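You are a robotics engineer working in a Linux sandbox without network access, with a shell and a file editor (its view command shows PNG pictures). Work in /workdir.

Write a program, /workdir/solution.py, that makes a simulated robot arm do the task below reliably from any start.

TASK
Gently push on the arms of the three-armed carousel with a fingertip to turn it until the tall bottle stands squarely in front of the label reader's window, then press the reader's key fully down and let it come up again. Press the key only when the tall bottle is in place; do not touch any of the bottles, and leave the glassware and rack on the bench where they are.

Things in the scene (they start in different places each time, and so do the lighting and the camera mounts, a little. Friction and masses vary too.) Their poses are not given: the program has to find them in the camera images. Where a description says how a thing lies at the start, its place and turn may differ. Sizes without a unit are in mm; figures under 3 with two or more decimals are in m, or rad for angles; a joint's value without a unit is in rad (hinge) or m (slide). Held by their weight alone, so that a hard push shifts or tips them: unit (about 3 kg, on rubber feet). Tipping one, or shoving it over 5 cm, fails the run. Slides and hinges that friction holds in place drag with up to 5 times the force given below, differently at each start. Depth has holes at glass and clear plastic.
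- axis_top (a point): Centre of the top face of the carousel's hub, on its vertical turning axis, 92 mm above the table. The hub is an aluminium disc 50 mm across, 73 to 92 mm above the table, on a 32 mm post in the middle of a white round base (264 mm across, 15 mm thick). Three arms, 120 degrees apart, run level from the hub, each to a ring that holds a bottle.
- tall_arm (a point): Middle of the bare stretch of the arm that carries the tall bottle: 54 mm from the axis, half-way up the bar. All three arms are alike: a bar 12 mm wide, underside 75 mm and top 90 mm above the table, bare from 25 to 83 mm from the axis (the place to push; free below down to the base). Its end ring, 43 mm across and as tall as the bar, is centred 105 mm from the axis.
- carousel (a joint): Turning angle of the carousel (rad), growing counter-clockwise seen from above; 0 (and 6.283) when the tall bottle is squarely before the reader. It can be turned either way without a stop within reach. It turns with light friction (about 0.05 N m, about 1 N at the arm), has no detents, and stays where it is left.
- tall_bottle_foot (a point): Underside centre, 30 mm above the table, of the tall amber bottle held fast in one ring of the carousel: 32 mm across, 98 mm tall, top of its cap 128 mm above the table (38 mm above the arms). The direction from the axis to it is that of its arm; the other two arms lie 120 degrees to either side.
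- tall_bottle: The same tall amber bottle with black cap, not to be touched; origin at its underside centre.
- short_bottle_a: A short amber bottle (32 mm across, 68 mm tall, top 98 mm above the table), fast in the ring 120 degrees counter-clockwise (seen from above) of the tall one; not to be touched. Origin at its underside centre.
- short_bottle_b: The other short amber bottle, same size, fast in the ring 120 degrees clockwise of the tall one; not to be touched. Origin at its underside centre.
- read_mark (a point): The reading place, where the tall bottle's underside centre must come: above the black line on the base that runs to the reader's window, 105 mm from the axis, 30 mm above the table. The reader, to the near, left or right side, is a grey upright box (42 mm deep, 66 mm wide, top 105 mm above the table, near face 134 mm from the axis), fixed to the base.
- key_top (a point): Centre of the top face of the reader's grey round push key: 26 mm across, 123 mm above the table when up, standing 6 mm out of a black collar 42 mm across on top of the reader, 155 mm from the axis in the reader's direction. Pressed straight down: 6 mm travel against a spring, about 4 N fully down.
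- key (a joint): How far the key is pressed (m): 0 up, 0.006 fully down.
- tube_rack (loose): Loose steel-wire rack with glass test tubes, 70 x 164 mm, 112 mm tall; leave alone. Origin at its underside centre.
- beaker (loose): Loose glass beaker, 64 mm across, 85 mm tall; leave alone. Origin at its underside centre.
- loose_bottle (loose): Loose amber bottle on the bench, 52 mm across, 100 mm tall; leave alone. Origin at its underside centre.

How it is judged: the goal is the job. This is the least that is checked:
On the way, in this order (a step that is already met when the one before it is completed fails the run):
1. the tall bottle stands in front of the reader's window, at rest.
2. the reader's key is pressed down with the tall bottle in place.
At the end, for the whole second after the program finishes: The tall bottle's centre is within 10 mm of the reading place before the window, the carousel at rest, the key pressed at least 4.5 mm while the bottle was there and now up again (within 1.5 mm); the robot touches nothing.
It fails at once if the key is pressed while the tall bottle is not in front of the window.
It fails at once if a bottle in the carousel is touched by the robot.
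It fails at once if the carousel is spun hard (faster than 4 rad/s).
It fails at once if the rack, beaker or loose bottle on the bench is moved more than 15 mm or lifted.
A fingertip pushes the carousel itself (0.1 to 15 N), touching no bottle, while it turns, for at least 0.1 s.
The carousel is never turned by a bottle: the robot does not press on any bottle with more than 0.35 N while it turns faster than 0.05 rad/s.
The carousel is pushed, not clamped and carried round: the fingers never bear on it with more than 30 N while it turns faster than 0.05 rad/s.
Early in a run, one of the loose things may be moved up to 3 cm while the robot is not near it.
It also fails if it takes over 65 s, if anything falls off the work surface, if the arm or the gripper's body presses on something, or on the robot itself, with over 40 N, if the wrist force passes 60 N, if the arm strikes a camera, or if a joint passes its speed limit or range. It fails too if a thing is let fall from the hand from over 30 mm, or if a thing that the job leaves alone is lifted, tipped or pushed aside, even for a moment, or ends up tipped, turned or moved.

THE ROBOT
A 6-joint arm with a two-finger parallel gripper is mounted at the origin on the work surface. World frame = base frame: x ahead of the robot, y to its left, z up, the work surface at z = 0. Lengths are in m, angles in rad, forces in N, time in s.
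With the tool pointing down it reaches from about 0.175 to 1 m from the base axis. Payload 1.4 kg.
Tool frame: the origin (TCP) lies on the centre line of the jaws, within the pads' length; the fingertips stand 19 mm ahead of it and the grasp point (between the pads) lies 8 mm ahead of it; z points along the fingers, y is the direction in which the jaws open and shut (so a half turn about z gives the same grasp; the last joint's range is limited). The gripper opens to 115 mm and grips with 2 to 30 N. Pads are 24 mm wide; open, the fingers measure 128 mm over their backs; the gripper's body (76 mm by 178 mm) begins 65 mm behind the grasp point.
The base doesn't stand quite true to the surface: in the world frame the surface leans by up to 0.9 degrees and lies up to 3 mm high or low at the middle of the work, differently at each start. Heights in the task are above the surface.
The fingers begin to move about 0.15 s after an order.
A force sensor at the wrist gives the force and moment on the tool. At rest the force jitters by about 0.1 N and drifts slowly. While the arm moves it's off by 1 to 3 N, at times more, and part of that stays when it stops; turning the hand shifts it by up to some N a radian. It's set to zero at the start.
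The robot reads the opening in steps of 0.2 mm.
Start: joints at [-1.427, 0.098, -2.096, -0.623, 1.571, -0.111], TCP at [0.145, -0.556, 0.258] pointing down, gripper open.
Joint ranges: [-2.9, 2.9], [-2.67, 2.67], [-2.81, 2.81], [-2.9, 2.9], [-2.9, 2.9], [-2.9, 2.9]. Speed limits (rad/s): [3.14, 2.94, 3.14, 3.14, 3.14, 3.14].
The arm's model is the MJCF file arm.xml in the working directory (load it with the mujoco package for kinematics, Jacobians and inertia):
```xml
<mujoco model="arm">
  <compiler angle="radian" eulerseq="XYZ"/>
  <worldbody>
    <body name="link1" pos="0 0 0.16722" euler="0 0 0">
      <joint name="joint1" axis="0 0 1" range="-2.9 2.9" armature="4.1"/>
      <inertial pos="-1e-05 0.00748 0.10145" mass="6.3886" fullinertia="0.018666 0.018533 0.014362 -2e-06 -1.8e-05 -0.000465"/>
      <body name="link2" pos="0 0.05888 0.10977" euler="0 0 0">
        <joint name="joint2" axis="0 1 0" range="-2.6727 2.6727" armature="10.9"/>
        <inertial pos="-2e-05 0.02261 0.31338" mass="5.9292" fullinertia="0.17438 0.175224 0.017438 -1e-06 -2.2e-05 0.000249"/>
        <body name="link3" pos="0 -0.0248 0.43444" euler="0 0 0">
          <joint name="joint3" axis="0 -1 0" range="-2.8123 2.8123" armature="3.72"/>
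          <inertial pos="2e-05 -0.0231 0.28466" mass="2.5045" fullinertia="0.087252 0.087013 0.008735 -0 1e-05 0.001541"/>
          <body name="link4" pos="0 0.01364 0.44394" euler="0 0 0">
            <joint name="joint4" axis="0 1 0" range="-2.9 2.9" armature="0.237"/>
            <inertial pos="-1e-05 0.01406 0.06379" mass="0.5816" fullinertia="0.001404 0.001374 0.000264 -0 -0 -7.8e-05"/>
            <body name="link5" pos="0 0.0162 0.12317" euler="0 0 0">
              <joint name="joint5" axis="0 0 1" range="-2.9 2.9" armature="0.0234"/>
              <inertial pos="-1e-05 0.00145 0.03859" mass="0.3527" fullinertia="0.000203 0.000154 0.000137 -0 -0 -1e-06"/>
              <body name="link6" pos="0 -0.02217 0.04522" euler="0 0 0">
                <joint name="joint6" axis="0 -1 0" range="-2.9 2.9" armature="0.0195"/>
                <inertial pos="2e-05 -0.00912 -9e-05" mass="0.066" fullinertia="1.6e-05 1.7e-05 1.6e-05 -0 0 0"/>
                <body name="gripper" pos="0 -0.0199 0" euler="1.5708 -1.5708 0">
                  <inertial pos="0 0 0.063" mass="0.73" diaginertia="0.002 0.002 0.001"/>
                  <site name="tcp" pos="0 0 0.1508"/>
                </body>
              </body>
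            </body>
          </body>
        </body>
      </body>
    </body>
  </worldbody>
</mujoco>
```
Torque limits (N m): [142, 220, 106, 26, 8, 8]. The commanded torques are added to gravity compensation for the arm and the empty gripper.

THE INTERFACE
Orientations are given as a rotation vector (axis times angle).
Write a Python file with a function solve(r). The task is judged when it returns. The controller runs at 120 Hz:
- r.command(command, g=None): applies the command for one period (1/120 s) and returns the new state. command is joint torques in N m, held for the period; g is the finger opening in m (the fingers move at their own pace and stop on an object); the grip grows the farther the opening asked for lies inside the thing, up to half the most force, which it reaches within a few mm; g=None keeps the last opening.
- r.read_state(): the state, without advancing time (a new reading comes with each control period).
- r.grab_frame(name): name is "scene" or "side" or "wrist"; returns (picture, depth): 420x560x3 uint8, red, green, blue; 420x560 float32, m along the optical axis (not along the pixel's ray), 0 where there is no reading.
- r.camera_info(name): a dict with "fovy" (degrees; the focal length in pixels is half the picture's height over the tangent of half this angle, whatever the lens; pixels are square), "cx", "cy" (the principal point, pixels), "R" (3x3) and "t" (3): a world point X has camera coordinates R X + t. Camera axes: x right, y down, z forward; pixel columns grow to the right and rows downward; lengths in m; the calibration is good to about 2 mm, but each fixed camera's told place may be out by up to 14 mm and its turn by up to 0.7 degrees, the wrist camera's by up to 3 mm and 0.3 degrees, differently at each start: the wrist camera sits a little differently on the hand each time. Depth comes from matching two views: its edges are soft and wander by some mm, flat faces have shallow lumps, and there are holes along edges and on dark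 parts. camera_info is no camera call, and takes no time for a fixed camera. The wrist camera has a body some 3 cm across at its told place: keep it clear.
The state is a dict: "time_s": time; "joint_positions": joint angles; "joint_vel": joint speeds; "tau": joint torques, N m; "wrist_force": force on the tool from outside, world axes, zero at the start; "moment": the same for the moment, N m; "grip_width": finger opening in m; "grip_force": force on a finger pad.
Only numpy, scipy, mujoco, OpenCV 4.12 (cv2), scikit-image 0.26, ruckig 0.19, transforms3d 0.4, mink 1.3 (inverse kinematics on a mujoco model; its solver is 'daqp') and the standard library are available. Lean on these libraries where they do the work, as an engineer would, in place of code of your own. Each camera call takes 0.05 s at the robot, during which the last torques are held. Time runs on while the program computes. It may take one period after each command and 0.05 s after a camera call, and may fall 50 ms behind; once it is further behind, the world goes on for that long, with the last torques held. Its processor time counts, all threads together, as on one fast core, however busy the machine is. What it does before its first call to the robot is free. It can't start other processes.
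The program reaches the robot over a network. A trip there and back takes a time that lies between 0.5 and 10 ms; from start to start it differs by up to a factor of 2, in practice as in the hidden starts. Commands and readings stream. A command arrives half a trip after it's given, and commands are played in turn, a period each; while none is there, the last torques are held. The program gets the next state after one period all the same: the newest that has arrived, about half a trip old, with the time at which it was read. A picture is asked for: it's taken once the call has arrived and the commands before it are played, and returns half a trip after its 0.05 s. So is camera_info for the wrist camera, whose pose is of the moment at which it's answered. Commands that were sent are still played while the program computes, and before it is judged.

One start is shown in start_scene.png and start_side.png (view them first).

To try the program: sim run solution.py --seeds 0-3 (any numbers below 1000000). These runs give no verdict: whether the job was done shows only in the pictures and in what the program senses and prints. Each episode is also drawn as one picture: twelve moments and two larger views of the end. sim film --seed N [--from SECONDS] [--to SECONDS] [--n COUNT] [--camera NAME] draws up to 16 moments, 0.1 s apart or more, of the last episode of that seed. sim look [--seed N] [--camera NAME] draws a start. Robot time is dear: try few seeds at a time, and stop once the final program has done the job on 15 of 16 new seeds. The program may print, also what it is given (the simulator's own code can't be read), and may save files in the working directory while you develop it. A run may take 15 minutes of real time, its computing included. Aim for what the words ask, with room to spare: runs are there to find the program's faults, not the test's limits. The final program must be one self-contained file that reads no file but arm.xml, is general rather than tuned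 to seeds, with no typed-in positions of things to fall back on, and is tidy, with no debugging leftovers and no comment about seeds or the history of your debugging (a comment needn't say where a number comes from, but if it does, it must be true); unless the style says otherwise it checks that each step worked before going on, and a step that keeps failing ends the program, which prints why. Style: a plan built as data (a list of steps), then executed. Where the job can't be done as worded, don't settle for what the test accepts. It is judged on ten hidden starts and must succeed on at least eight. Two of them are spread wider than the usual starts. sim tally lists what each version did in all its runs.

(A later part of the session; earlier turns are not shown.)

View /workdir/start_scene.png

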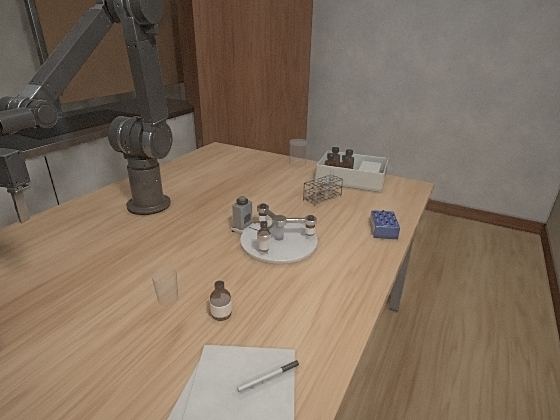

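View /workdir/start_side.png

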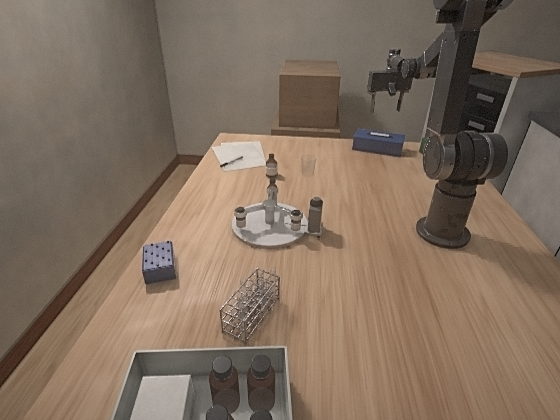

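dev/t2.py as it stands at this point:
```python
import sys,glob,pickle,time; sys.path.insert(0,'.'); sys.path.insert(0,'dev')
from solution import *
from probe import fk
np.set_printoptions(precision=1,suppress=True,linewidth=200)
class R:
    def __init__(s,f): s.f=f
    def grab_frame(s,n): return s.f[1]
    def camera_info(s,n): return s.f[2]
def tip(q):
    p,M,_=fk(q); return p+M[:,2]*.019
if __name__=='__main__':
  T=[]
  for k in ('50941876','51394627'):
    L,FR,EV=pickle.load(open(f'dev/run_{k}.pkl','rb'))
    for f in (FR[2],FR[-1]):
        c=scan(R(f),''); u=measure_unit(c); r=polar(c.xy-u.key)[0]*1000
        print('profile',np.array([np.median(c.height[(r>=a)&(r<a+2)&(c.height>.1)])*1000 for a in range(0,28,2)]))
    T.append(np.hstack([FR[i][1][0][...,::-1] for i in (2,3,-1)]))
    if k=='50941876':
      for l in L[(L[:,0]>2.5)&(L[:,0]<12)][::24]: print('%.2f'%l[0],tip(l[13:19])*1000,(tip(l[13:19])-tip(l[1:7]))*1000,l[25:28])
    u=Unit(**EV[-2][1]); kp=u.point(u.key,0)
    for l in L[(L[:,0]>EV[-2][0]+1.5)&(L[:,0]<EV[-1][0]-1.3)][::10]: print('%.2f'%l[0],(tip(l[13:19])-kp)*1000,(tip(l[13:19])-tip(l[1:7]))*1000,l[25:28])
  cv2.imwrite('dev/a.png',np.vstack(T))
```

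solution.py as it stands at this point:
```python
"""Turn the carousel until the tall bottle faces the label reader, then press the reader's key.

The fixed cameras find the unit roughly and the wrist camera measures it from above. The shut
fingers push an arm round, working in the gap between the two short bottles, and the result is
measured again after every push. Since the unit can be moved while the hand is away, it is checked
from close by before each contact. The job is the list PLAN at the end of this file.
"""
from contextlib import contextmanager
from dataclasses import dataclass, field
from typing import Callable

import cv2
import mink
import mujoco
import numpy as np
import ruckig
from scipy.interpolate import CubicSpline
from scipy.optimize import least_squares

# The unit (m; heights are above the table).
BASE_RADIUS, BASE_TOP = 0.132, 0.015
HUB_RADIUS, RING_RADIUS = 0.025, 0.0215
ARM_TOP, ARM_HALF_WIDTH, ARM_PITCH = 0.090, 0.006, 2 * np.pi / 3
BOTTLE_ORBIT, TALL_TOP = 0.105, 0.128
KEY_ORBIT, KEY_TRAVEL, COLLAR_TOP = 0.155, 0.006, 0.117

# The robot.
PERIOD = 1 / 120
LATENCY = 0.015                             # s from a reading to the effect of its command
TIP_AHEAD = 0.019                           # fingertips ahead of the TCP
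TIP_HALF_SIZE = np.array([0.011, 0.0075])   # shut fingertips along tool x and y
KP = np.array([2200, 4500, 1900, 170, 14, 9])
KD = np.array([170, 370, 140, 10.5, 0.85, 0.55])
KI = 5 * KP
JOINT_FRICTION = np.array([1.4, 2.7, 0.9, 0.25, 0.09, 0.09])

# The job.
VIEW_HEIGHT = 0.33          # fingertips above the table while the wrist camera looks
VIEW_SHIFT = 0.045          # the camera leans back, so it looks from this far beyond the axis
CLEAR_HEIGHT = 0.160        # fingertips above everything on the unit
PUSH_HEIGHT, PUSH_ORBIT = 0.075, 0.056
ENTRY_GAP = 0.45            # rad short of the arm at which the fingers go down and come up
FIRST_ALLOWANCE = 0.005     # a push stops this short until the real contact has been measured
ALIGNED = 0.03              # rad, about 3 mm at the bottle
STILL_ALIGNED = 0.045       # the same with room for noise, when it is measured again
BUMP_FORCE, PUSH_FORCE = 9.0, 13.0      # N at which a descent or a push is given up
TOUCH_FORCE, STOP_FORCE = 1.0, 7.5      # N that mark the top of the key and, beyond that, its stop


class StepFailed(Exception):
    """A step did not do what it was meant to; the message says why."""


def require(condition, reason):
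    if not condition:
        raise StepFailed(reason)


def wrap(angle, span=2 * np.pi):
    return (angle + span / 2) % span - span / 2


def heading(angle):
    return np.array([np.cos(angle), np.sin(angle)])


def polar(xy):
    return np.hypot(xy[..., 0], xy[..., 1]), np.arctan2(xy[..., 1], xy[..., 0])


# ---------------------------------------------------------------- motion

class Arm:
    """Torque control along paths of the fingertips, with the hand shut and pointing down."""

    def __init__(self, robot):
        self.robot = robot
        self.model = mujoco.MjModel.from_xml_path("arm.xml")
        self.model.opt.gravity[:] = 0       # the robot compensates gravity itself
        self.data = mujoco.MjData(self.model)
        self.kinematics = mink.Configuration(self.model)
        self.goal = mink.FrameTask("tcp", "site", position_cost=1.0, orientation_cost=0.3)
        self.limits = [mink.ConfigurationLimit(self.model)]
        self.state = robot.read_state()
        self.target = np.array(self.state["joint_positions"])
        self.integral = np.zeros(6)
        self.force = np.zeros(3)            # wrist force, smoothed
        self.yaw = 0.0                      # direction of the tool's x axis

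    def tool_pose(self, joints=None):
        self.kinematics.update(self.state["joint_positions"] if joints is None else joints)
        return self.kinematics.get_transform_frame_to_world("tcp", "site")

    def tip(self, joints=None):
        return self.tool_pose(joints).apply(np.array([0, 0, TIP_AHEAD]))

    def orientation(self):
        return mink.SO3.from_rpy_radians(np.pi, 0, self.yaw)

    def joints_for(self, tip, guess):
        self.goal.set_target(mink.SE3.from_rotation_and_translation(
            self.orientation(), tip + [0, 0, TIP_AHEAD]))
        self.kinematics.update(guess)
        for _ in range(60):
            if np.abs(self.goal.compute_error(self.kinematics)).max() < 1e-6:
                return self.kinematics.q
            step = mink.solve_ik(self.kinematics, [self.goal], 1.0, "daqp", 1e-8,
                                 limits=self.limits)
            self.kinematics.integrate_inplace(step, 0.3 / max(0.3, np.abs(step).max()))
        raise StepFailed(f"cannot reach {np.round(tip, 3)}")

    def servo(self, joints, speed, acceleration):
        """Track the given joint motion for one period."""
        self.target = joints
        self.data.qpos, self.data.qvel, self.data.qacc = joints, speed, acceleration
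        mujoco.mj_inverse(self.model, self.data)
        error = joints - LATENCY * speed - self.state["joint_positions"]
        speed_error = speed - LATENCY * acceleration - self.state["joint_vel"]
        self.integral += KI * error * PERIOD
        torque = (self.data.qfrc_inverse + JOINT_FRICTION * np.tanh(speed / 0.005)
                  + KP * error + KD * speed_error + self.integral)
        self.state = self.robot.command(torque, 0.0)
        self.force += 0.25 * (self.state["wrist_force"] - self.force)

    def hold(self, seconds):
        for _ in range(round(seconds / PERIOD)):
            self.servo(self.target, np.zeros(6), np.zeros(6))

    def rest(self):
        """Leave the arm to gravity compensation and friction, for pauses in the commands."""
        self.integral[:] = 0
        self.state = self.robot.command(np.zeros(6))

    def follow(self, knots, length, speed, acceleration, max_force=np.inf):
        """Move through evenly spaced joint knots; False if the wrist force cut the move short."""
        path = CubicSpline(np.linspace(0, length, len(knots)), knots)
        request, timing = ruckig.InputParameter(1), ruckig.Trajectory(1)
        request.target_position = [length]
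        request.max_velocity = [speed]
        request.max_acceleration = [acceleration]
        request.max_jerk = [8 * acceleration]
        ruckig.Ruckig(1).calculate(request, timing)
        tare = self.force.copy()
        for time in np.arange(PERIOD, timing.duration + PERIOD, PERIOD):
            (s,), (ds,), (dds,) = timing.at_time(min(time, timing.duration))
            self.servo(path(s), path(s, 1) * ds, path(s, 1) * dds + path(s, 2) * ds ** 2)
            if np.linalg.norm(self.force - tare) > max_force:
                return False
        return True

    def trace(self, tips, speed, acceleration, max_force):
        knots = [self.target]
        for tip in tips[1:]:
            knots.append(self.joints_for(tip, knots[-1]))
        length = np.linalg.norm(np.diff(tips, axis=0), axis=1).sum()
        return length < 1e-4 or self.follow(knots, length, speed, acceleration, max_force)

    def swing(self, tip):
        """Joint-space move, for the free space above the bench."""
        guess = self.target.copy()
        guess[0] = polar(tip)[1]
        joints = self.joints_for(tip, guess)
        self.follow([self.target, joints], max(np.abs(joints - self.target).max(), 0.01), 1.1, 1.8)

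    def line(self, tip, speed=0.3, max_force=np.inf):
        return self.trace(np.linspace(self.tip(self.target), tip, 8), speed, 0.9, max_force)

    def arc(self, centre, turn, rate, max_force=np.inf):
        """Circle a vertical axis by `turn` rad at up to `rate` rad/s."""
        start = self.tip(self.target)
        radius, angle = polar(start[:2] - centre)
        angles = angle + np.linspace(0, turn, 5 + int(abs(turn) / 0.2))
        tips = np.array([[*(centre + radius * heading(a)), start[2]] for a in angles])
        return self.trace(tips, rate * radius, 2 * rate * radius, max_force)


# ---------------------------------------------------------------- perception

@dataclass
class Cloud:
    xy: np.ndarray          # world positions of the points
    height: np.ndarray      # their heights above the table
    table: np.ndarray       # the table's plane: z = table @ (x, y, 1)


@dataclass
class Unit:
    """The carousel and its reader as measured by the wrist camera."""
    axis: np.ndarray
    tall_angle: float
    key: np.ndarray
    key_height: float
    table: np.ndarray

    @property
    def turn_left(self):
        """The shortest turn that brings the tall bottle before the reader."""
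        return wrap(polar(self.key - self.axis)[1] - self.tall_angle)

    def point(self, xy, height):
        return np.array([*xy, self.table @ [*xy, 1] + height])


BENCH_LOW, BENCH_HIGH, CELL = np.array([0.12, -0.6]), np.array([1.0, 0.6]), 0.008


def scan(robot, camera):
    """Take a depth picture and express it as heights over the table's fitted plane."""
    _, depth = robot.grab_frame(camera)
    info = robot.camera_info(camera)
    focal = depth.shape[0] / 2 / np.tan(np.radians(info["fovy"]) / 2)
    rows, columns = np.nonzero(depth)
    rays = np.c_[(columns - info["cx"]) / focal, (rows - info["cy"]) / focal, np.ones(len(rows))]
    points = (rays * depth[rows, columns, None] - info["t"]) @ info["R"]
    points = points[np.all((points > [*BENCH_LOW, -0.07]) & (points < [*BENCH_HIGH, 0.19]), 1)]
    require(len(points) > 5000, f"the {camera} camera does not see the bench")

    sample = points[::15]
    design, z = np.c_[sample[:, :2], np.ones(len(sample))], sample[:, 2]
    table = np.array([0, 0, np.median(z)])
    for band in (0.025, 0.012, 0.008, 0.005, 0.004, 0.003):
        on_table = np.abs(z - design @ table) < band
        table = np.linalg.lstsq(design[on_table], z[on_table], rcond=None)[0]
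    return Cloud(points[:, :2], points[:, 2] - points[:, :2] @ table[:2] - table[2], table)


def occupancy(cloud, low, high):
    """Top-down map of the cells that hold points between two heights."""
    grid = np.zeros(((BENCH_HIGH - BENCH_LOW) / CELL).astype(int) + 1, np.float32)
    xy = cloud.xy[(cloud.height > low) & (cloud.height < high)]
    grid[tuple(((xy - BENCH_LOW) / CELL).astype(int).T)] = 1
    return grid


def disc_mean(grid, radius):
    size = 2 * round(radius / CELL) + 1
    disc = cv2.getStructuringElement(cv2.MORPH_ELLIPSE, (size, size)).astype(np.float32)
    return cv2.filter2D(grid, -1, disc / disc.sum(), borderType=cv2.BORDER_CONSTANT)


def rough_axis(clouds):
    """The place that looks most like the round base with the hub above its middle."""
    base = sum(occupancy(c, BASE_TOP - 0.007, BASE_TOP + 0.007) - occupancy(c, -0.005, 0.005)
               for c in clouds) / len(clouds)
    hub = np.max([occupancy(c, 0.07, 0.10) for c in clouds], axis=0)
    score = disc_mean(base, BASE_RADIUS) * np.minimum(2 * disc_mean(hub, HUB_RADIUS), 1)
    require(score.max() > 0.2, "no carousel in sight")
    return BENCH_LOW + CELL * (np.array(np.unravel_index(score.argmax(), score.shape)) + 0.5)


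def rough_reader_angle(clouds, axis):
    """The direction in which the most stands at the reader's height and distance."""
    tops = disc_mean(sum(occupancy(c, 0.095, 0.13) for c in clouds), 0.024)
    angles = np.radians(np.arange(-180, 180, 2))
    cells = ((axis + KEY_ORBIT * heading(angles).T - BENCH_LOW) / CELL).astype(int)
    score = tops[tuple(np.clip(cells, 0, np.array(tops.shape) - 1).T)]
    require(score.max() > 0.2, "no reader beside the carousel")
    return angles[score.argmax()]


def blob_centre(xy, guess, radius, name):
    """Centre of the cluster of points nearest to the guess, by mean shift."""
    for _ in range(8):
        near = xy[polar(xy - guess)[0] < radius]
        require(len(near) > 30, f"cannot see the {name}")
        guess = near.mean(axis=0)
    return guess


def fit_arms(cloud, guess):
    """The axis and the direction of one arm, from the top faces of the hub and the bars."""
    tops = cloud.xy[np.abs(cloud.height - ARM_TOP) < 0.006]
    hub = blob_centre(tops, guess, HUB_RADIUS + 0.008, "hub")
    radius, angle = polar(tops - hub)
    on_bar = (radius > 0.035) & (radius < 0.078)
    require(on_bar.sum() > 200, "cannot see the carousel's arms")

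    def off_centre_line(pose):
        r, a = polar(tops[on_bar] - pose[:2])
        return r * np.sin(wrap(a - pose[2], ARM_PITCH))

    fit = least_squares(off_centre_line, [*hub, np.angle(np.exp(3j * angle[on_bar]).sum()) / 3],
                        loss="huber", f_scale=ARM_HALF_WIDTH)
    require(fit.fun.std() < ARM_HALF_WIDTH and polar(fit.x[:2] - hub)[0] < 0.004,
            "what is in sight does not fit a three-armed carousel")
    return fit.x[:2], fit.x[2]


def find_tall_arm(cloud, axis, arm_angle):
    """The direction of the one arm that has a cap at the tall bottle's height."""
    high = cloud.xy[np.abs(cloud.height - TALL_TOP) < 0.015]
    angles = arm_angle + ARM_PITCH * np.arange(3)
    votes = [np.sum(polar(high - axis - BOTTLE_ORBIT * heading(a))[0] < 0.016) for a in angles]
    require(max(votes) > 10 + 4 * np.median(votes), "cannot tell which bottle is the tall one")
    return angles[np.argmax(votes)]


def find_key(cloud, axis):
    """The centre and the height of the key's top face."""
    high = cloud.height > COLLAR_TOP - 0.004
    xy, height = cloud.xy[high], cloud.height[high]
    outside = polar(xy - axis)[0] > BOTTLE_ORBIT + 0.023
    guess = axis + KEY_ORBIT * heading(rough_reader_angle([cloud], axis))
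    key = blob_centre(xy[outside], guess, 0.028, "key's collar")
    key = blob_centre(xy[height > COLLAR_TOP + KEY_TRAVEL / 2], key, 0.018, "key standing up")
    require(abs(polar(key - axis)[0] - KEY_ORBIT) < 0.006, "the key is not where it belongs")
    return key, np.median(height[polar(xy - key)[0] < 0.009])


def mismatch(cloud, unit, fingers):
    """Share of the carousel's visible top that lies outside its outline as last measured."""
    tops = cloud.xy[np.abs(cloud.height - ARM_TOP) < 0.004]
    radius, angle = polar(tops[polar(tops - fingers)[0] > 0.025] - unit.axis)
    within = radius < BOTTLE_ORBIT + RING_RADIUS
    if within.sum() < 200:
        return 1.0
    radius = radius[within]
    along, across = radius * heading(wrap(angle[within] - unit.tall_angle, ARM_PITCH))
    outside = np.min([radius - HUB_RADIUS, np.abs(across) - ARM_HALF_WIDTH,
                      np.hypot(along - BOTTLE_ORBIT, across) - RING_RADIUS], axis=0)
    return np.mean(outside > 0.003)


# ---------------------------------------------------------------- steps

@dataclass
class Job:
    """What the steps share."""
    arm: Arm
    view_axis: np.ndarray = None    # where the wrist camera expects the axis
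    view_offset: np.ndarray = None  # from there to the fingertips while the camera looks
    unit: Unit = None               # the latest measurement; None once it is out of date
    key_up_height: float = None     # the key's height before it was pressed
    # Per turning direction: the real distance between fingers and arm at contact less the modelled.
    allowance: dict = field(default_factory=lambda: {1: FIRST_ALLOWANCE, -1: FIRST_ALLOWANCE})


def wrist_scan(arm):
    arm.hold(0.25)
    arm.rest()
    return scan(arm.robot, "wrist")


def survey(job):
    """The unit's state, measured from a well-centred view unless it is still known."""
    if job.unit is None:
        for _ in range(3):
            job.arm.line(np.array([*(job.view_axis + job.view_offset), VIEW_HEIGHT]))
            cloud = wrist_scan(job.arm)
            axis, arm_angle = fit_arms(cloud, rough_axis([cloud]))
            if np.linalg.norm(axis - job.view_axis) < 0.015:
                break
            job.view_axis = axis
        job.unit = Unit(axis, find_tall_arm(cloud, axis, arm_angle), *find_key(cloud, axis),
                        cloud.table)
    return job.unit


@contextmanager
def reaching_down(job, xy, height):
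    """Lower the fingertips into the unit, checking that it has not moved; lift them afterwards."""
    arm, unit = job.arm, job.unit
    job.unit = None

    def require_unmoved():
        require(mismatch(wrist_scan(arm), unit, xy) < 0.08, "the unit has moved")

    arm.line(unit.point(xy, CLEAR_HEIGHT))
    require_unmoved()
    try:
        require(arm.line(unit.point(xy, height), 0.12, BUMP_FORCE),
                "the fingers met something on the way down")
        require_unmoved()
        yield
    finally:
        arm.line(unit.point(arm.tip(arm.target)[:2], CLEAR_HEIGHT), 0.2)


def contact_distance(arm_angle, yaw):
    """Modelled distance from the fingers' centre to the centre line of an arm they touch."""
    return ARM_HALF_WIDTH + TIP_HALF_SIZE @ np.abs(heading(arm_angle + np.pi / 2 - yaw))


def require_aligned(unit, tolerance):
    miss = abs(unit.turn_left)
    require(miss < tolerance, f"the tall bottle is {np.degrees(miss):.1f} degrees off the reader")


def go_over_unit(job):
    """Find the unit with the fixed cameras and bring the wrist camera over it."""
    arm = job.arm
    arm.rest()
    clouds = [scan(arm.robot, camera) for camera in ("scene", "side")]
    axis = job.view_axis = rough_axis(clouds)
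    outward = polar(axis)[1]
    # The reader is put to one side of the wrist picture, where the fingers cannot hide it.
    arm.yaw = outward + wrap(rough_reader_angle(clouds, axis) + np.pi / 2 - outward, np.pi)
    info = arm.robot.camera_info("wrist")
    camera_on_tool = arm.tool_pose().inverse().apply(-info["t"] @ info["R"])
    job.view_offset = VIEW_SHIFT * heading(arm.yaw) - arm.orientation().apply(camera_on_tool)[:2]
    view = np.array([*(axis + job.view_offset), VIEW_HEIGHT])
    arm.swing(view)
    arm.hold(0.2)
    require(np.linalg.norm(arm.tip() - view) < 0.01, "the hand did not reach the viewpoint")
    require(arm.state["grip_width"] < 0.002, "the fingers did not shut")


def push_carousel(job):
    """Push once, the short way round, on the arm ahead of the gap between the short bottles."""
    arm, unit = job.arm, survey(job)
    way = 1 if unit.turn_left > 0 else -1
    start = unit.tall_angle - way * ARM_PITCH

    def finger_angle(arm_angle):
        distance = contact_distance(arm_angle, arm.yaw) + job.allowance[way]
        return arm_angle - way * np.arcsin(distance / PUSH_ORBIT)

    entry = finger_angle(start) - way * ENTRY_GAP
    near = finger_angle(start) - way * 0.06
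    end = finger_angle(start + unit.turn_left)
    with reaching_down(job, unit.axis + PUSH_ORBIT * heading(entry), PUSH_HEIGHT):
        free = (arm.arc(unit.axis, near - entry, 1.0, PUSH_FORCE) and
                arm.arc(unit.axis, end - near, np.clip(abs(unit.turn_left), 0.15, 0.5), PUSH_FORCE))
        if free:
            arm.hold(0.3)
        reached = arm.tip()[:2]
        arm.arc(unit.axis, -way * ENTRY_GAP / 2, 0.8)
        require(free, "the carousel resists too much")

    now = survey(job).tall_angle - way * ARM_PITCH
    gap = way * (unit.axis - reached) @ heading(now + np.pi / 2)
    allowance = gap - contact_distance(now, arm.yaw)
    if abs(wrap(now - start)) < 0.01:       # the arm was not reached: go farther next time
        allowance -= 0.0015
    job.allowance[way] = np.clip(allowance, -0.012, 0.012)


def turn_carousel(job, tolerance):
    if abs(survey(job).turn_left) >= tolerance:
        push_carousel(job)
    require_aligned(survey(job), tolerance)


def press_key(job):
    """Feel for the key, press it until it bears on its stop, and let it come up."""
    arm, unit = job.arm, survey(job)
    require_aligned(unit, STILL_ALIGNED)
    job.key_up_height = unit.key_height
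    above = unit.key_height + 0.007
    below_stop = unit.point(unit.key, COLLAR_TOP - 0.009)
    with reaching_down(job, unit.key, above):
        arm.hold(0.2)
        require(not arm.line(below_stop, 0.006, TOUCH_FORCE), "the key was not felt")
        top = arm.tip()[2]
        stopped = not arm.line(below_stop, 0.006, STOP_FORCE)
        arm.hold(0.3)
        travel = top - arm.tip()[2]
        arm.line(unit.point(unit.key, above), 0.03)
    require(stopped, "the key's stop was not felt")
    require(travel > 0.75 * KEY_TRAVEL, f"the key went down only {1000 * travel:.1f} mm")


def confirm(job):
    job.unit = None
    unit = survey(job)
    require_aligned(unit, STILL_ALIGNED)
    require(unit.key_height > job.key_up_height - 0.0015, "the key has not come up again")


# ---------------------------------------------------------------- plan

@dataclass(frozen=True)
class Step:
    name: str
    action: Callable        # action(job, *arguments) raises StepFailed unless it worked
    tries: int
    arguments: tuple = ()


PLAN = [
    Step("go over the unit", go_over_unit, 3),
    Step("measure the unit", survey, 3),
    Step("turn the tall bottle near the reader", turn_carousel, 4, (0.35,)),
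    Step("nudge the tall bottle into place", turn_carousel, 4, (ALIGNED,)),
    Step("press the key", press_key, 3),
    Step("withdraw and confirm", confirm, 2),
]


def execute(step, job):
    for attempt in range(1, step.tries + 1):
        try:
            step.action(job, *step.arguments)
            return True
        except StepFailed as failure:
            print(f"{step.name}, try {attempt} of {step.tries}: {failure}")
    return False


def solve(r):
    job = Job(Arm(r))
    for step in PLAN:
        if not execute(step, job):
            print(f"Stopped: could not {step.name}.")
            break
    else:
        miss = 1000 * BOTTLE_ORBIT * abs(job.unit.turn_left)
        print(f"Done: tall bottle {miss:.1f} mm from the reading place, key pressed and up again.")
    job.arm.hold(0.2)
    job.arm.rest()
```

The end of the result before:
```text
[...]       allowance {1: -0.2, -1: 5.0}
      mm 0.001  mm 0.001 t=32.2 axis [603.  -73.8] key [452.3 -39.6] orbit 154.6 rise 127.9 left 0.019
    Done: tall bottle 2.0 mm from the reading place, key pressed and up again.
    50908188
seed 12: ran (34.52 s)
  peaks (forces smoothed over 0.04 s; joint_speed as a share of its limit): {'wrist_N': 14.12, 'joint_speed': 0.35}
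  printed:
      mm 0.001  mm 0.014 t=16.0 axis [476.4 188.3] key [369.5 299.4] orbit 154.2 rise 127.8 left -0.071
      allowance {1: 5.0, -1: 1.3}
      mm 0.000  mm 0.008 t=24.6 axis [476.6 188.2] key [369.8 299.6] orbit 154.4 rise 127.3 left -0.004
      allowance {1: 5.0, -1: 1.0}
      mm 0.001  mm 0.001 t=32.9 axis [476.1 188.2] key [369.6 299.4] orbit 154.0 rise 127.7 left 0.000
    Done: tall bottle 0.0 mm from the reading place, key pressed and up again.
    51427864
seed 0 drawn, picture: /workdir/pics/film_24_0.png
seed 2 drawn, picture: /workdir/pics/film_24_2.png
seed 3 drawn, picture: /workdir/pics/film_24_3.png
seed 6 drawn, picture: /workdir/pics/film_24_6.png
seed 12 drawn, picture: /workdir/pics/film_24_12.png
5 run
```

```bash
cd /workdir; cat > dev/t3.py <<'E'
from t2 import *
T=[]
for k in ('50941876','50991146','50576880','50908188','51427864'):
    L,FR,EV=pickle.load(open(f'dev/run_{k}.pkl','rb'))
    N=[]
    for f in FR:
        if len(f)==4 and isinstance(f[3],tuple):
            c=scan(R(f),''); u=Unit(**f[3][0]); t=c.xy[abs(c.height-.09)<.004]; N.append((int((polar(t-u.axis)[0]<.1265).sum()), round(1000*float((c.table-u.table)@[*u.axis,1]),1)))
    print(k,N)
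    e=np.array([tip(l[13:19])-tip(l[1:7]) for l in L[::3]]); z=np.array([tip(l[13:19])[2] for l in L[::3]]); print('  err low',abs(e[z<.1]).max(0)*1000,'force span',np.ptp(L[::3][z<.09][:,25:28],axis=0),'vel err',(L[:,19:25]-L[:,7:13]).std(0)*1000)
    if k in('50991146','50576880'): T.append(np.hstack([FR[i][1][0][...,::-1] for i in (-3,-2,-1)]))
cv2.imwrite('dev/a.png',np.vstack(T))
E
python dev/t3.py
```

View /workdir/dev/a.png

```text
50941876 [(10515, 0.2), (10291, 0.1), (3657, 12.5), (8010, 0.6), (3065, 12.2), (9258, -0.5), (9784, -0.5)]
  err low [2.6 7.3 1.5] force span [7.8 8.8 9. ] vel err [ 3.6  6.9  3.4  8.8 21.3 12.7]
50991146 [(10703, -0.1), (435, 10.6), (10663, -0.1), (427, 10.7), (10686, -0.1), (441, 10.7), (10688, -0.1), (435, 10.7)]
  err low [0.1 0.  1.6] force span [2.6 2.1 2. ] vel err [ 3.4  8.   4.2 10.4  0.7  6.8]
50576880 [(10524, -0.5), (3801, 11.3), (8147, -0.4), (2605, 10.6), (8647, 0.3), (20, 12.4), (8687, 0.2), (17, 11.4), (8746, 0.2), (16, 12.3)]
  err low [1.7 4.2 1.8] force span [4.3 4.1 4. ] vel err [ 3.6  7.   4.9  8.4 11.4 12.5]
50908188 [(10658, 0.8), (10657, 0.8), (2907, 13.2), (8162, 1.1), (3084, 13.1), (8618, 0.5), (9280, 1.8)]
  err low [1.1 5.7 1.7] force span [5.  5.6 4. ] vel err [ 2.5  6.7  4.1  7.3 18.3 12.4]
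51427864 [(7510, 0.2), (2948, 13.0), (8758, 0.3), (3516, 11.9), (9197, -0.3), (7921, 3.1)]
  err low [2.7 5.7 1.6] force span [9.9 7.2 4.9] vel err [ 3.7  7.1  2.8  8.7 13.7 11. ]
```

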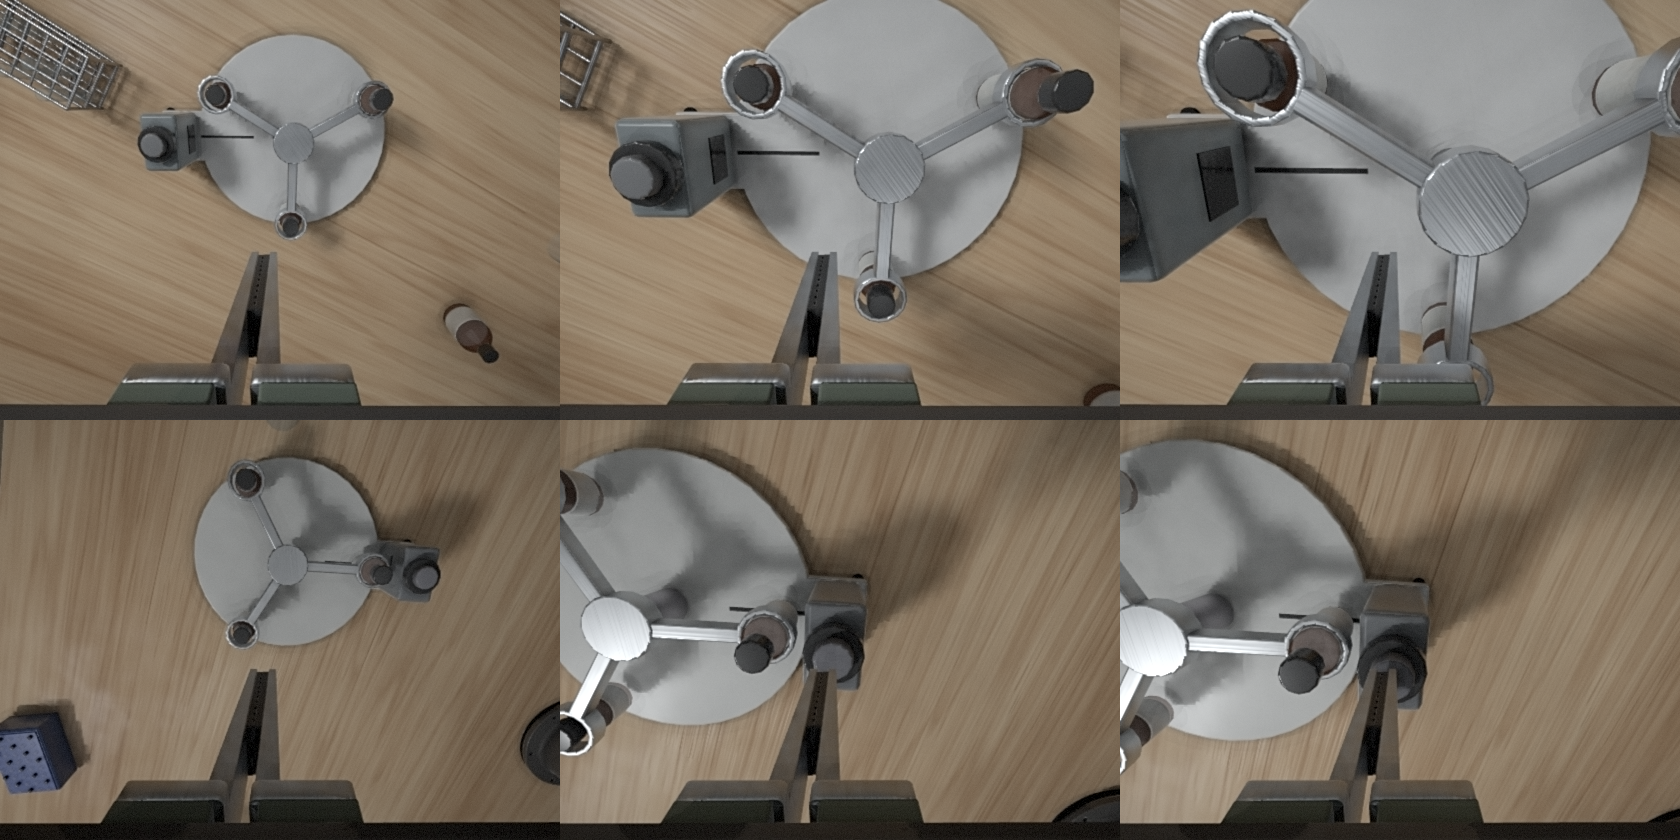

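```bash
cd /workdir; cat > dev/edit.py <<'E'
s=open('solution.py').read()
def rep(a,b):
    global s
    assert s.count(a)==1,a
    s=s.replace(a,b)
a=s.index("\n    sample = points[::15]"); b=s.index("    return Cloud(")
s=s[:a]+"    if table is None:\n        table = fit_table(points[::15])\n"+s[b:]
rep('''def scan(robot, camera):
    """Take a depth picture and express it as heights over the table's fitted plane."""
''','''def fit_table(points):
    """The plane on which most of the points lie."""
    design, z = np.c_[points[:, :2], np.ones(len(points))], points[:, 2]
    table = np.array([0, 0, np.median(z)])
    for band in (0.025, 0.012, 0.008, 0.005, 0.004, 0.003):
        on_table = np.abs(z - design @ table) < band
        table = np.linalg.lstsq(design[on_table], z[on_table], rcond=None)[0]
    return table


def scan(robot, camera, table=None):
    """Take a depth picture as heights over the table, whose plane is fitted unless given."""
''')
rep("def wrist_scan(arm):","def wrist_scan(arm, table=None):")
rep('scan(arm.robot, "wrist")','scan(arm.robot, "wrist", table)')
rep("mismatch(wrist_scan(arm),","mismatch(wrist_scan(arm, unit.table),")
open('solution.py','w').write(s)
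E
python dev/edit.py; cat > dev/t4.py <<'E'
from t2 import *
for k in ('50941876','50991146','50576880','50908188','51427864'):
    L,FR,EV=pickle.load(open(f'dev/run_{k}.pkl','rb')); N=[]
    for f in FR:
        if len(f)==4 and isinstance(f[3],tuple):
            u=Unit(**f[3][0]); c=scan(R(f),'',u.table); m=mismatch(c,u,f[3][1]); a=u.axis.copy(); S=[]
            for t in range(6): u.axis=a+.007*heading(t); S.append(mismatch(c,u,f[3][1]))
            N.append('%.3f/%.2f'%(m,min(S)))
    print(k,*N)
L,FR,EV=pickle.load(open('dev/run_50941876.pkl','rb')); u=Unit(**EV[0][1])
for l in L[((L[:,0]>9.5)&(L[:,0]<15))|((L[:,0]>20.8)&(L[:,0]<24))][::8]:
    t=tip(l[13:19]); r,a=polar(t[:2]-u.axis); r0,a0=polar(tip(l[1:7])[:2]-u.axis)
    print('%.2f r%.1f a%.3f want %.3f v5 %.3f'%(l[0],r*1000,a,a0,l[23]),l[25:28])
E
python dev/t4.py
```

```text
50941876 0.469/0.28 0.000/0.06 0.000/0.04 0.002/0.03 0.002/0.03 0.000/0.03 0.001/0.03
50991146 0.000/0.06 0.001/0.05 0.000/0.06 0.000/0.06 0.001/0.05 0.001/0.05 0.000/0.05 0.001/0.05
50576880 0.000/0.06 0.000/0.05 0.001/0.04 0.001/0.04 0.000/0.02 0.001/0.01 0.001/0.02 0.001/0.01 0.000/0.02 0.001/0.01
50908188 0.524/0.43 0.000/0.06 0.001/0.06 0.001/0.06 0.003/0.05 0.002/0.04 0.002/0.03
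51427864 0.001/0.03 0.005/0.03 0.001/0.03 0.001/0.03 0.001/0.04 0.001/0.03
9.51 r56.0 a-2.571 want -2.570 v5 -0.001 [-1.9 -0.8 -0.3]
9.57 r56.0 a-2.564 want -2.565 v5 -0.002 [-1.7 -0.9 -0.2]
9.64 r55.9 a-2.564 want -2.564 v5 0.002 [-1.7 -1.  -0.1]
9.71 r55.9 a-2.564 want -2.564 v5 -0.000 [-1.9 -0.8 -0.1]
9.78 r55.9 a-2.563 want -2.561 v5 -0.000 [-1.9 -0.8 -0.1]
9.84 r55.9 a-2.555 want -2.555 v5 -0.000 [-1.8 -0.8  0.2]
9.91 r56.0 a-2.545 want -2.544 v5 0.001 [-2.1 -0.6 -0.2]
9.97 r56.1 a-2.531 want -2.529 v5 0.001 [-2.5 -0.6 -0. ]
10.04 r56.1 a-2.512 want -2.509 v5 0.000 [-2.1 -0.3 -0.2]
10.11 r56.0 a-2.488 want -2.485 v5 -0.000 [-1.7 -0.8 -0. ]
10.18 r56.0 a-2.460 want -2.456 v5 -0.000 [-1.9 -0.3 -0. ]
10.24 r56.0 a-2.428 want -2.424 v5 -0.001 [-2.6 -0.2  0.2]
10.31 r56.0 a-2.395 want -2.391 v5 0.000 [-1.9 -1.2 -0. ]
10.38 r56.0 a-2.361 want -2.358 v5 -0.001 [-2.  -1.  -0.1]
10.44 r55.7 a-2.341 want -2.324 v5 0.017 [-5.9  1.8  4.2]
10.51 r55.4 a-2.311 want -2.291 v5 0.020 [-5.8  1.   3.7]
10.57 r55.0 a-2.279 want -2.257 v5 0.022 [-5.9  1.3  3.7]
10.64 r54.7 a-2.246 want -2.224 v5 0.024 [-5.4  0.8  3.1]
10.71 r54.3 a-2.213 want -2.191 v5 0.022 [-5.4  1.6  3.2]
10.78 r54.0 a-2.180 want -2.157 v5 0.020 [-6.2  1.8  2.9]
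10.84 r53.7 a-2.147 want -2.124 v5 0.020 [-5.7  2.2  2. ]
10.91 r53.3 a-2.113 want -2.091 v5 0.021 [-4.8  2.7  1.9]
10.97 r53.0 a-2.080 want -2.057 v5 0.021 [-5.3  3.2  2.1]
11.04 r52.7 a-2.046 want -2.024 v5 0.006 [-5.   3.3  1.7]
11.11 r52.6 a-2.012 want -1.991 v5 0.000 [-5.5  3.4  1. ]
11.18 r52.6 a-1.978 want -1.957 v5 -0.000 [-6.3  4.5  0.6]
11.24 r52.7 a-1.943 want -1.924 v5 -0.010 [-5.9  4.   0.5]
11.31 r53.4 a-1.907 want -1.891 v5 -0.083 [-5.9  2.9  0.3]
11.38 r54.8 a-1.871 want -1.857 v5 -0.114 [-5.8  2.7 -0.2]
11.44 r55.9 a-1.836 want -1.824 v5 -0.013 [-7.   3.3 -0.4]
11.51 r55.9 a-1.803 want -1.790 v5 0.000 [-6.9  3.4 -0.5]
11.57 r56.3 a-1.769 want -1.757 v5 -0.031 [-6.9  3.5 -0. ]
11.64 r56.9 a-1.735 want -1.724 v5 -0.037 [-7.   2.7  0.7]
11.71 r57.6 a-1.702 want -1.690 v5 -0.031 [-7.1  2.6 -0.1]
11.78 r58.0 a-1.669 want -1.657 v5 -0.013 [-7.3  2.4 -0.1]
11.84 r58.0 a-1.636 want -1.624 v5 -0.008 [-7.5  2.  -0.3]
11.91 r58.0 a-1.603 want -1.590 v5 -0.014 [-6.7  2.2 -0.2]
11.97 r58.1 a-1.571 want -1.557 v5 -0.013 [-7.1  1.7 -0.7]
12.04 r58.2 a-1.538 want -1.524 v5 -0.003 [-7.7  1.6 -0.7]
12.11 r58.2 a-1.506 want -1.490 v5 -0.000 [-7.4  1.4 -0.2]
12.18 r58.2 a-1.473 want -1.457 v5 0.001 [-7.4  1.2 -0.5]
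12.24 r58.2 a-1.440 want -1.423 v5 0.000 [-7.5  1.3 -0.2]
12.31 r58.2 a-1.408 want -1.390 v5 -0.000 [-7.4  0.8 -0.1]
12.38 r58.2 a-1.376 want -1.357 v5 0.000 [-7.7  0.8 -0.4]
12.44 r58.1 a-1.343 want -1.323 v5 0.001 [-8.2  0.7  0.3]
12.51 r58.1 a-1.311 want -1.290 v5 0.001 [-7.6  1.  -0.1]
12.57 r58.1 a-1.278 want -1.257 v5 0.000 [-7.5  0.5  0.2]
12.64 r58.1 a-1.246 want -1.223 v5 0.001 [-7.9  0.   0.4]
12.71 r58.0 a-1.214 want -1.190 v5 -0.001 [-7.6 -0.9  0.5]
12.78 r58.0 a-1.182 want -1.157 v5 0.000 [-7.4 -0.4 -0.1]
12.84 r57.9 a-1.150 want -1.123 v5 -0.001 [-7.7 -0.8  0.4]
12.91 r57.9 a-1.117 want -1.090 v5 0.000 [-7.4 -1.3  0.1]
12.97 r57.8 a-1.085 want -1.057 v5 0.000 [-6.9 -1.7  0.7]
13.04 r57.8 a-1.054 want -1.025 v5 0.001 [-6.8 -1.8  0.6]
13.11 r57.8 a-1.026 want -0.996 v5 0.001 [-6.9 -1.1  0.1]
13.18 r57.8 a-1.002 want -0.973 v5 0.001 [-7.  -1.6  0.6]
13.24 r57.6 a-0.982 want -0.953 v5 0.020 [-7.2 -1.7  0.2]
13.31 r57.4 a-0.962 want -0.938 v5 0.024 [-6.7 -2.1  0.1]
13.38 r57.2 a-0.948 want -0.928 v5 0.017 [-6.8 -1.8 -0.1]
13.44 r57.0 a-0.938 want -0.922 v5 0.013 [-6.8 -1.9 -0. ]
13.51 r57.0 a-0.936 want -0.920 v5 0.001 [-6.5 -2.2 -0.5]
13.57 r57.0 a-0.936 want -0.920 v5 0.004 [-6.5 -2.4 -0.6]
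13.64 r56.9 a-0.935 want -0.920 v5 0.005 [-6.3 -2.6 -0.8]
13.71 r56.9 a-0.934 want -0.920 v5 0.003 [-6.2 -2.8 -0.7]
13.78 r56.9 a-0.934 want -0.920 v5 0.003 [-6.  -2.9 -0.7]
13.84 r56.9 a-0.933 want -0.920 v5 0.003 [-5.9 -3.1 -0.9]
13.91 r56.8 a-0.932 want -0.920 v5 0.002 [-5.7 -3.1 -0.8]
13.97 r56.8 a-0.932 want -0.922 v5 0.004 [-5.8 -3.2 -0.7]
14.04 r56.7 a-0.933 want -0.931 v5 0.013 [-4.  -3.3 -0.3]
14.11 r56.5 a-0.935 want -0.946 v5 0.060 [-2.1 -3.4 -0.9]
14.18 r55.9 a-0.939 want -0.969 v5 0.099 [-1.9 -2.7 -0.2]
14.24 r54.7 a-0.946 want -0.998 v5 0.126 [-1.9 -2.3 -0.2]
14.31 r53.1 a-0.956 want -1.032 v5 0.130 [-1.9 -0.9  0.3]
14.38 r51.7 a-0.975 want -1.065 v5 0.050 [-1.6 -1.3  0.2]
14.44 r51.3 a-1.010 want -1.095 v5 -0.000 [-1.7 -0.7 -0.7]
14.51 r51.3 a-1.040 want -1.117 v5 -0.035 [-1.7 -0.7  0.7]
14.57 r52.2 a-1.074 want -1.133 v5 -0.107 [-1.8 -1.1  0.1]
14.64 r53.5 a-1.105 want -1.142 v5 -0.113 [-1.8 -1.1 -0.2]
14.71 r54.5 a-1.125 want -1.145 v5 -0.077 [-1.9 -0.7 -0.1]
14.78 r55.2 a-1.135 want -1.145 v5 -0.045 [-1.6 -0.8  0.3]
14.84 r55.7 a-1.138 want -1.145 v5 -0.022 [-2.  -0.6 -0.8]
14.91 r55.9 a-1.140 want -1.145 v5 -0.011 [-2.6 -1.5 -1.5]
14.97 r55.9 a-1.142 want -1.145 v5 -0.004 [-2.5 -0.3 -0.9]
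20.85 r56.1 a-0.995 want -0.994 v5 -0.000 [-1.7 -1.   0.2]
20.92 r56.0 a-0.990 want -0.990 v5 0.000 [-2.  -1.  -0.3]
20.98 r55.9 a-0.985 want -0.985 v5 0.001 [-1.8 -1.2 -0.1]
21.05 r55.8 a-0.979 want -0.979 v5 -0.000 [-2.  -0.9 -0. ]
21.12 r55.8 a-0.972 want -0.972 v5 -0.001 [-1.6 -0.7 -0.1]
21.18 r55.8 a-0.963 want -0.963 v5 0.000 [-1.9 -0.9  0.1]
21.25 r55.8 a-0.954 want -0.953 v5 0.000 [-1.5 -0.9  0.2]
21.32 r55.8 a-0.944 want -0.943 v5 0.000 [-2.7 -0.8 -0. ]
21.38 r56.0 a-0.942 want -0.933 v5 -0.029 [-3.6 -1.1  0.7]
21.45 r56.2 a-0.940 want -0.923 v5 -0.034 [-4.  -1.4  0.7]
21.52 r56.4 a-0.938 want -0.913 v5 -0.036 [-5.  -1.5  0.8]
21.58 r56.7 a-0.936 want -0.903 v5 -0.036 [-5.8 -1.5  0.8]
21.65 r57.0 a-0.934 want -0.893 v5 -0.033 [-6.5 -1.5  1. ]
21.72 r57.2 a-0.931 want -0.883 v5 -0.011 [-7.  -2.1  1.2]
21.78 r57.2 a-0.921 want -0.873 v5 -0.001 [-6.6 -1.6  0.5]
21.85 r57.2 a-0.910 want -0.863 v5 0.001 [-6.3 -2.1  0.6]
21.92 r57.3 a-0.899 want -0.853 v5 -0.001 [-6.7 -2.   0.3]
21.98 r57.3 a-0.888 want -0.843 v5 0.002 [-6.9 -2.3 -0.4]
22.05 r57.2 a-0.876 want -0.834 v5 0.025 [-6.8 -2.4 -0.8]
22.12 r57.0 a-0.862 want -0.826 v5 0.028 [-6.1 -2.8 -1.7]
22.18 r56.8 a-0.850 want -0.819 v5 0.019 [-5.9 -2.8 -2.5]
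22.25 r56.8 a-0.841 want -0.814 v5 0.014 [-6.1 -3.1 -2.4]
22.32 r56.7 a-0.834 want -0.810 v5 0.012 [-5.5 -2.8 -2.6]
22.38 r56.6 a-0.830 want -0.807 v5 0.012 [-5.4 -3.  -3.1]
22.45 r56.6 a-0.827 want -0.806 v5 0.006 [-5.1 -3.2 -3.1]
22.52 r56.6 a-0.826 want -0.806 v5 0.004 [-5.  -3.3 -3.1]
22.58 r56.6 a-0.825 want -0.806 v5 0.005 [-4.9 -3.6 -3.3]
22.65 r56.5 a-0.823 want -0.806 v5 0.007 [-4.9 -3.8 -3.4]
22.72 r56.5 a-0.821 want -0.806 v5 0.001 [-4.4 -4.  -3.6]
22.78 r56.4 a-0.820 want -0.806 v5 0.002 [-4.3 -4.  -3.8]
22.85 r56.4 a-0.818 want -0.806 v5 0.006 [-4.  -3.9 -3.9]
22.92 r56.4 a-0.817 want -0.806 v5 0.002 [-4.  -4.1 -3.7]
22.98 r56.4 a-0.817 want -0.811 v5 0.002 [-4.  -4.2 -3.8]
23.05 r56.3 a-0.818 want -0.822 v5 0.032 [-3.3 -4.3 -3.1]
23.12 r56.1 a-0.818 want -0.840 v5 0.076 [-2.5 -3.8 -2.4]
23.18 r55.7 a-0.820 want -0.866 v5 0.105 [-2.2 -3.2 -1.8]
23.25 r54.8 a-0.824 want -0.897 v5 0.124 [-1.6 -2.7 -0. ]
23.32 r53.5 a-0.833 want -0.931 v5 0.125 [-1.6 -1.5 -0.1]
23.38 r52.0 a-0.847 want -0.963 v5 0.079 [-1.8 -0.8  0.2]
23.45 r51.3 a-0.879 want -0.990 v5 -0.001 [-2.2 -0.8  0.2]
23.52 r51.1 a-0.908 want -1.011 v5 -0.042 [-1.9  0.1 -0.2]
23.58 r51.9 a-0.944 want -1.024 v5 -0.123 [-1.  -0.5  0.2]
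23.65 r53.2 a-0.980 want -1.030 v5 -0.132 [-2.3 -1.  -0.4]
23.72 r54.3 a-1.003 want -1.031 v5 -0.093 [-2.2 -0.8  0.6]
23.78 r55.1 a-1.017 want -1.031 v5 -0.053 [-1.3 -0.4  0. ]
23.85 r55.6 a-1.022 want -1.031 v5 -0.027 [-1.4 -0.3 -0.3]
23.92 r55.7 a-1.026 want -1.031 v5 -0.011 [-1.2 -1.6 -1.4]
23.98 r55.8 a-1.028 want -1.031 v5 -0.006 [-1.2 -1.3 -0.2]
```

```bash
cd /workdir; sed -i 's/outside > 0.003/outside > 0.001/; s/unit, xy) < 0.08/unit, xy) < 0.07/' solution.py; python dev/t4.py | head -5; cat solution.py dev/tail.py > dev/dbg.py; sim run dev/dbg.py --seeds 2,3,15
```

```text
50941876 0.543/0.39 0.001/0.15 0.003/0.12 0.010/0.10 0.018/0.11 0.006/0.11 0.007/0.09
50991146 0.001/0.14 0.003/0.14 0.000/0.15 0.001/0.14 0.002/0.14 0.005/0.13 0.001/0.14 0.006/0.14
50576880 0.001/0.16 0.005/0.15 0.004/0.11 0.016/0.11 0.043/0.05 0.036/0.03 0.030/0.06 0.024/0.04 0.033/0.05 0.025/0.03
50908188 0.585/0.51 0.002/0.14 0.009/0.15 0.004/0.14 0.009/0.12 0.008/0.10 0.011/0.08
51427864 0.004/0.10 0.010/0.11 0.004/0.09 0.007/0.10 0.002/0.11 0.003/0.09
seed 2: ran (33.97 s)
  peaks (forces smoothed over 0.04 s; joint_speed as a share of its limit): {'wrist_N': 12.87, 'joint_speed': 0.35}
  printed:
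      mm 0.001  mm 0.003 t=15.5 axis [618.   71.4] key [547.  207.2] orbit 153.3 rise 127.5 left 0.125
      allowance {1: -1.8, -1: 5.0}
      mm 0.003  mm 0.004 t=24.6 axis [617.5  71.6] key [546.7 207.2] orbit 153.0 rise 127.2 left -0.008
      allowance {1: -1.4, -1: 5.0}
      mm 0.006  mm 0.007 t=32.4 axis [617.5  71.7] key [547.2 207.2] orbit 152.7 rise 127.2 left -0.009
    Done: tall bottle 0.9 mm from the reading place, key pressed and up again.
    50991146
seed 3: ran (31.97 s)
  peaks (forces smoothed over 0.04 s; joint_speed as a share of its limit): {'wrist_N': 13.21, 'joint_speed': 0.35}
  printed:
      mm 0.001  mm 0.005 t=13.1 axis [ 576.3 -148.1] key [ 427.3 -186. ] orbit 153.8 rise 127.3 left -0.121
      allowance {1: 5.0, -1: -2.5}
      mm 0.004  mm 0.016 t=22.1 axis [ 576.4 -148.2] key [ 426.7 -186.1] orbit 154.4 rise 127.2 left -0.002
      allowance {1: 5.0, -1: -2.8}
      mm 0.043  mm 0.036 t=30.4 axis [ 576.2 -148.2] key [ 426.6 -185.9] orbit 154.3 rise 127.2 left -0.003
    Done: tall bottle 0.3 mm from the reading place, key pressed and up again.
    50576880
seed 15: ran (37.67 s)
  peaks (forces smoothed over 0.04 s; joint_speed as a share of its limit): {'wrist_N': 11.82, 'joint_speed': 0.35}
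  printed:
      mm 0.567turn the tall bottle near the reader, try 1 of 4: the unit has moved
     t=6.0 axis [663.9   9.5] key [652.1 162.3] orbit 153.3 rise 126.9 left 2.777
      mm 0.002  mm 0.012 t=19.2 axis [663.5   9.9] key [651.8 162.2] orbit 152.8 rise 127.0 left 0.045
      allowance {1: 2.6, -1: 5.0}
      mm 0.030  mm 0.051 t=27.7 axis [663.7   9.9] key [651.6 162.2] orbit 152.8 rise 127.1 left 0.009
      allowance {1: 3.2, -1: 5.0}
      mm 0.006  mm 0.010 t=36.1 axis [663.9  10. ] key [651.4 162. ] orbit 152.5 rise 127.1 left 0.013
    Done: tall bottle 1.4 mm from the reading place, key pressed and up again.
    53006487
seed 2 drawn, picture: /workdir/pics/film_27_2.png
seed 3 drawn, picture: /workdir/pics/film_27_3.png
seed 15 drawn, picture: /workdir/pics/film_27_15.png
3 run
```

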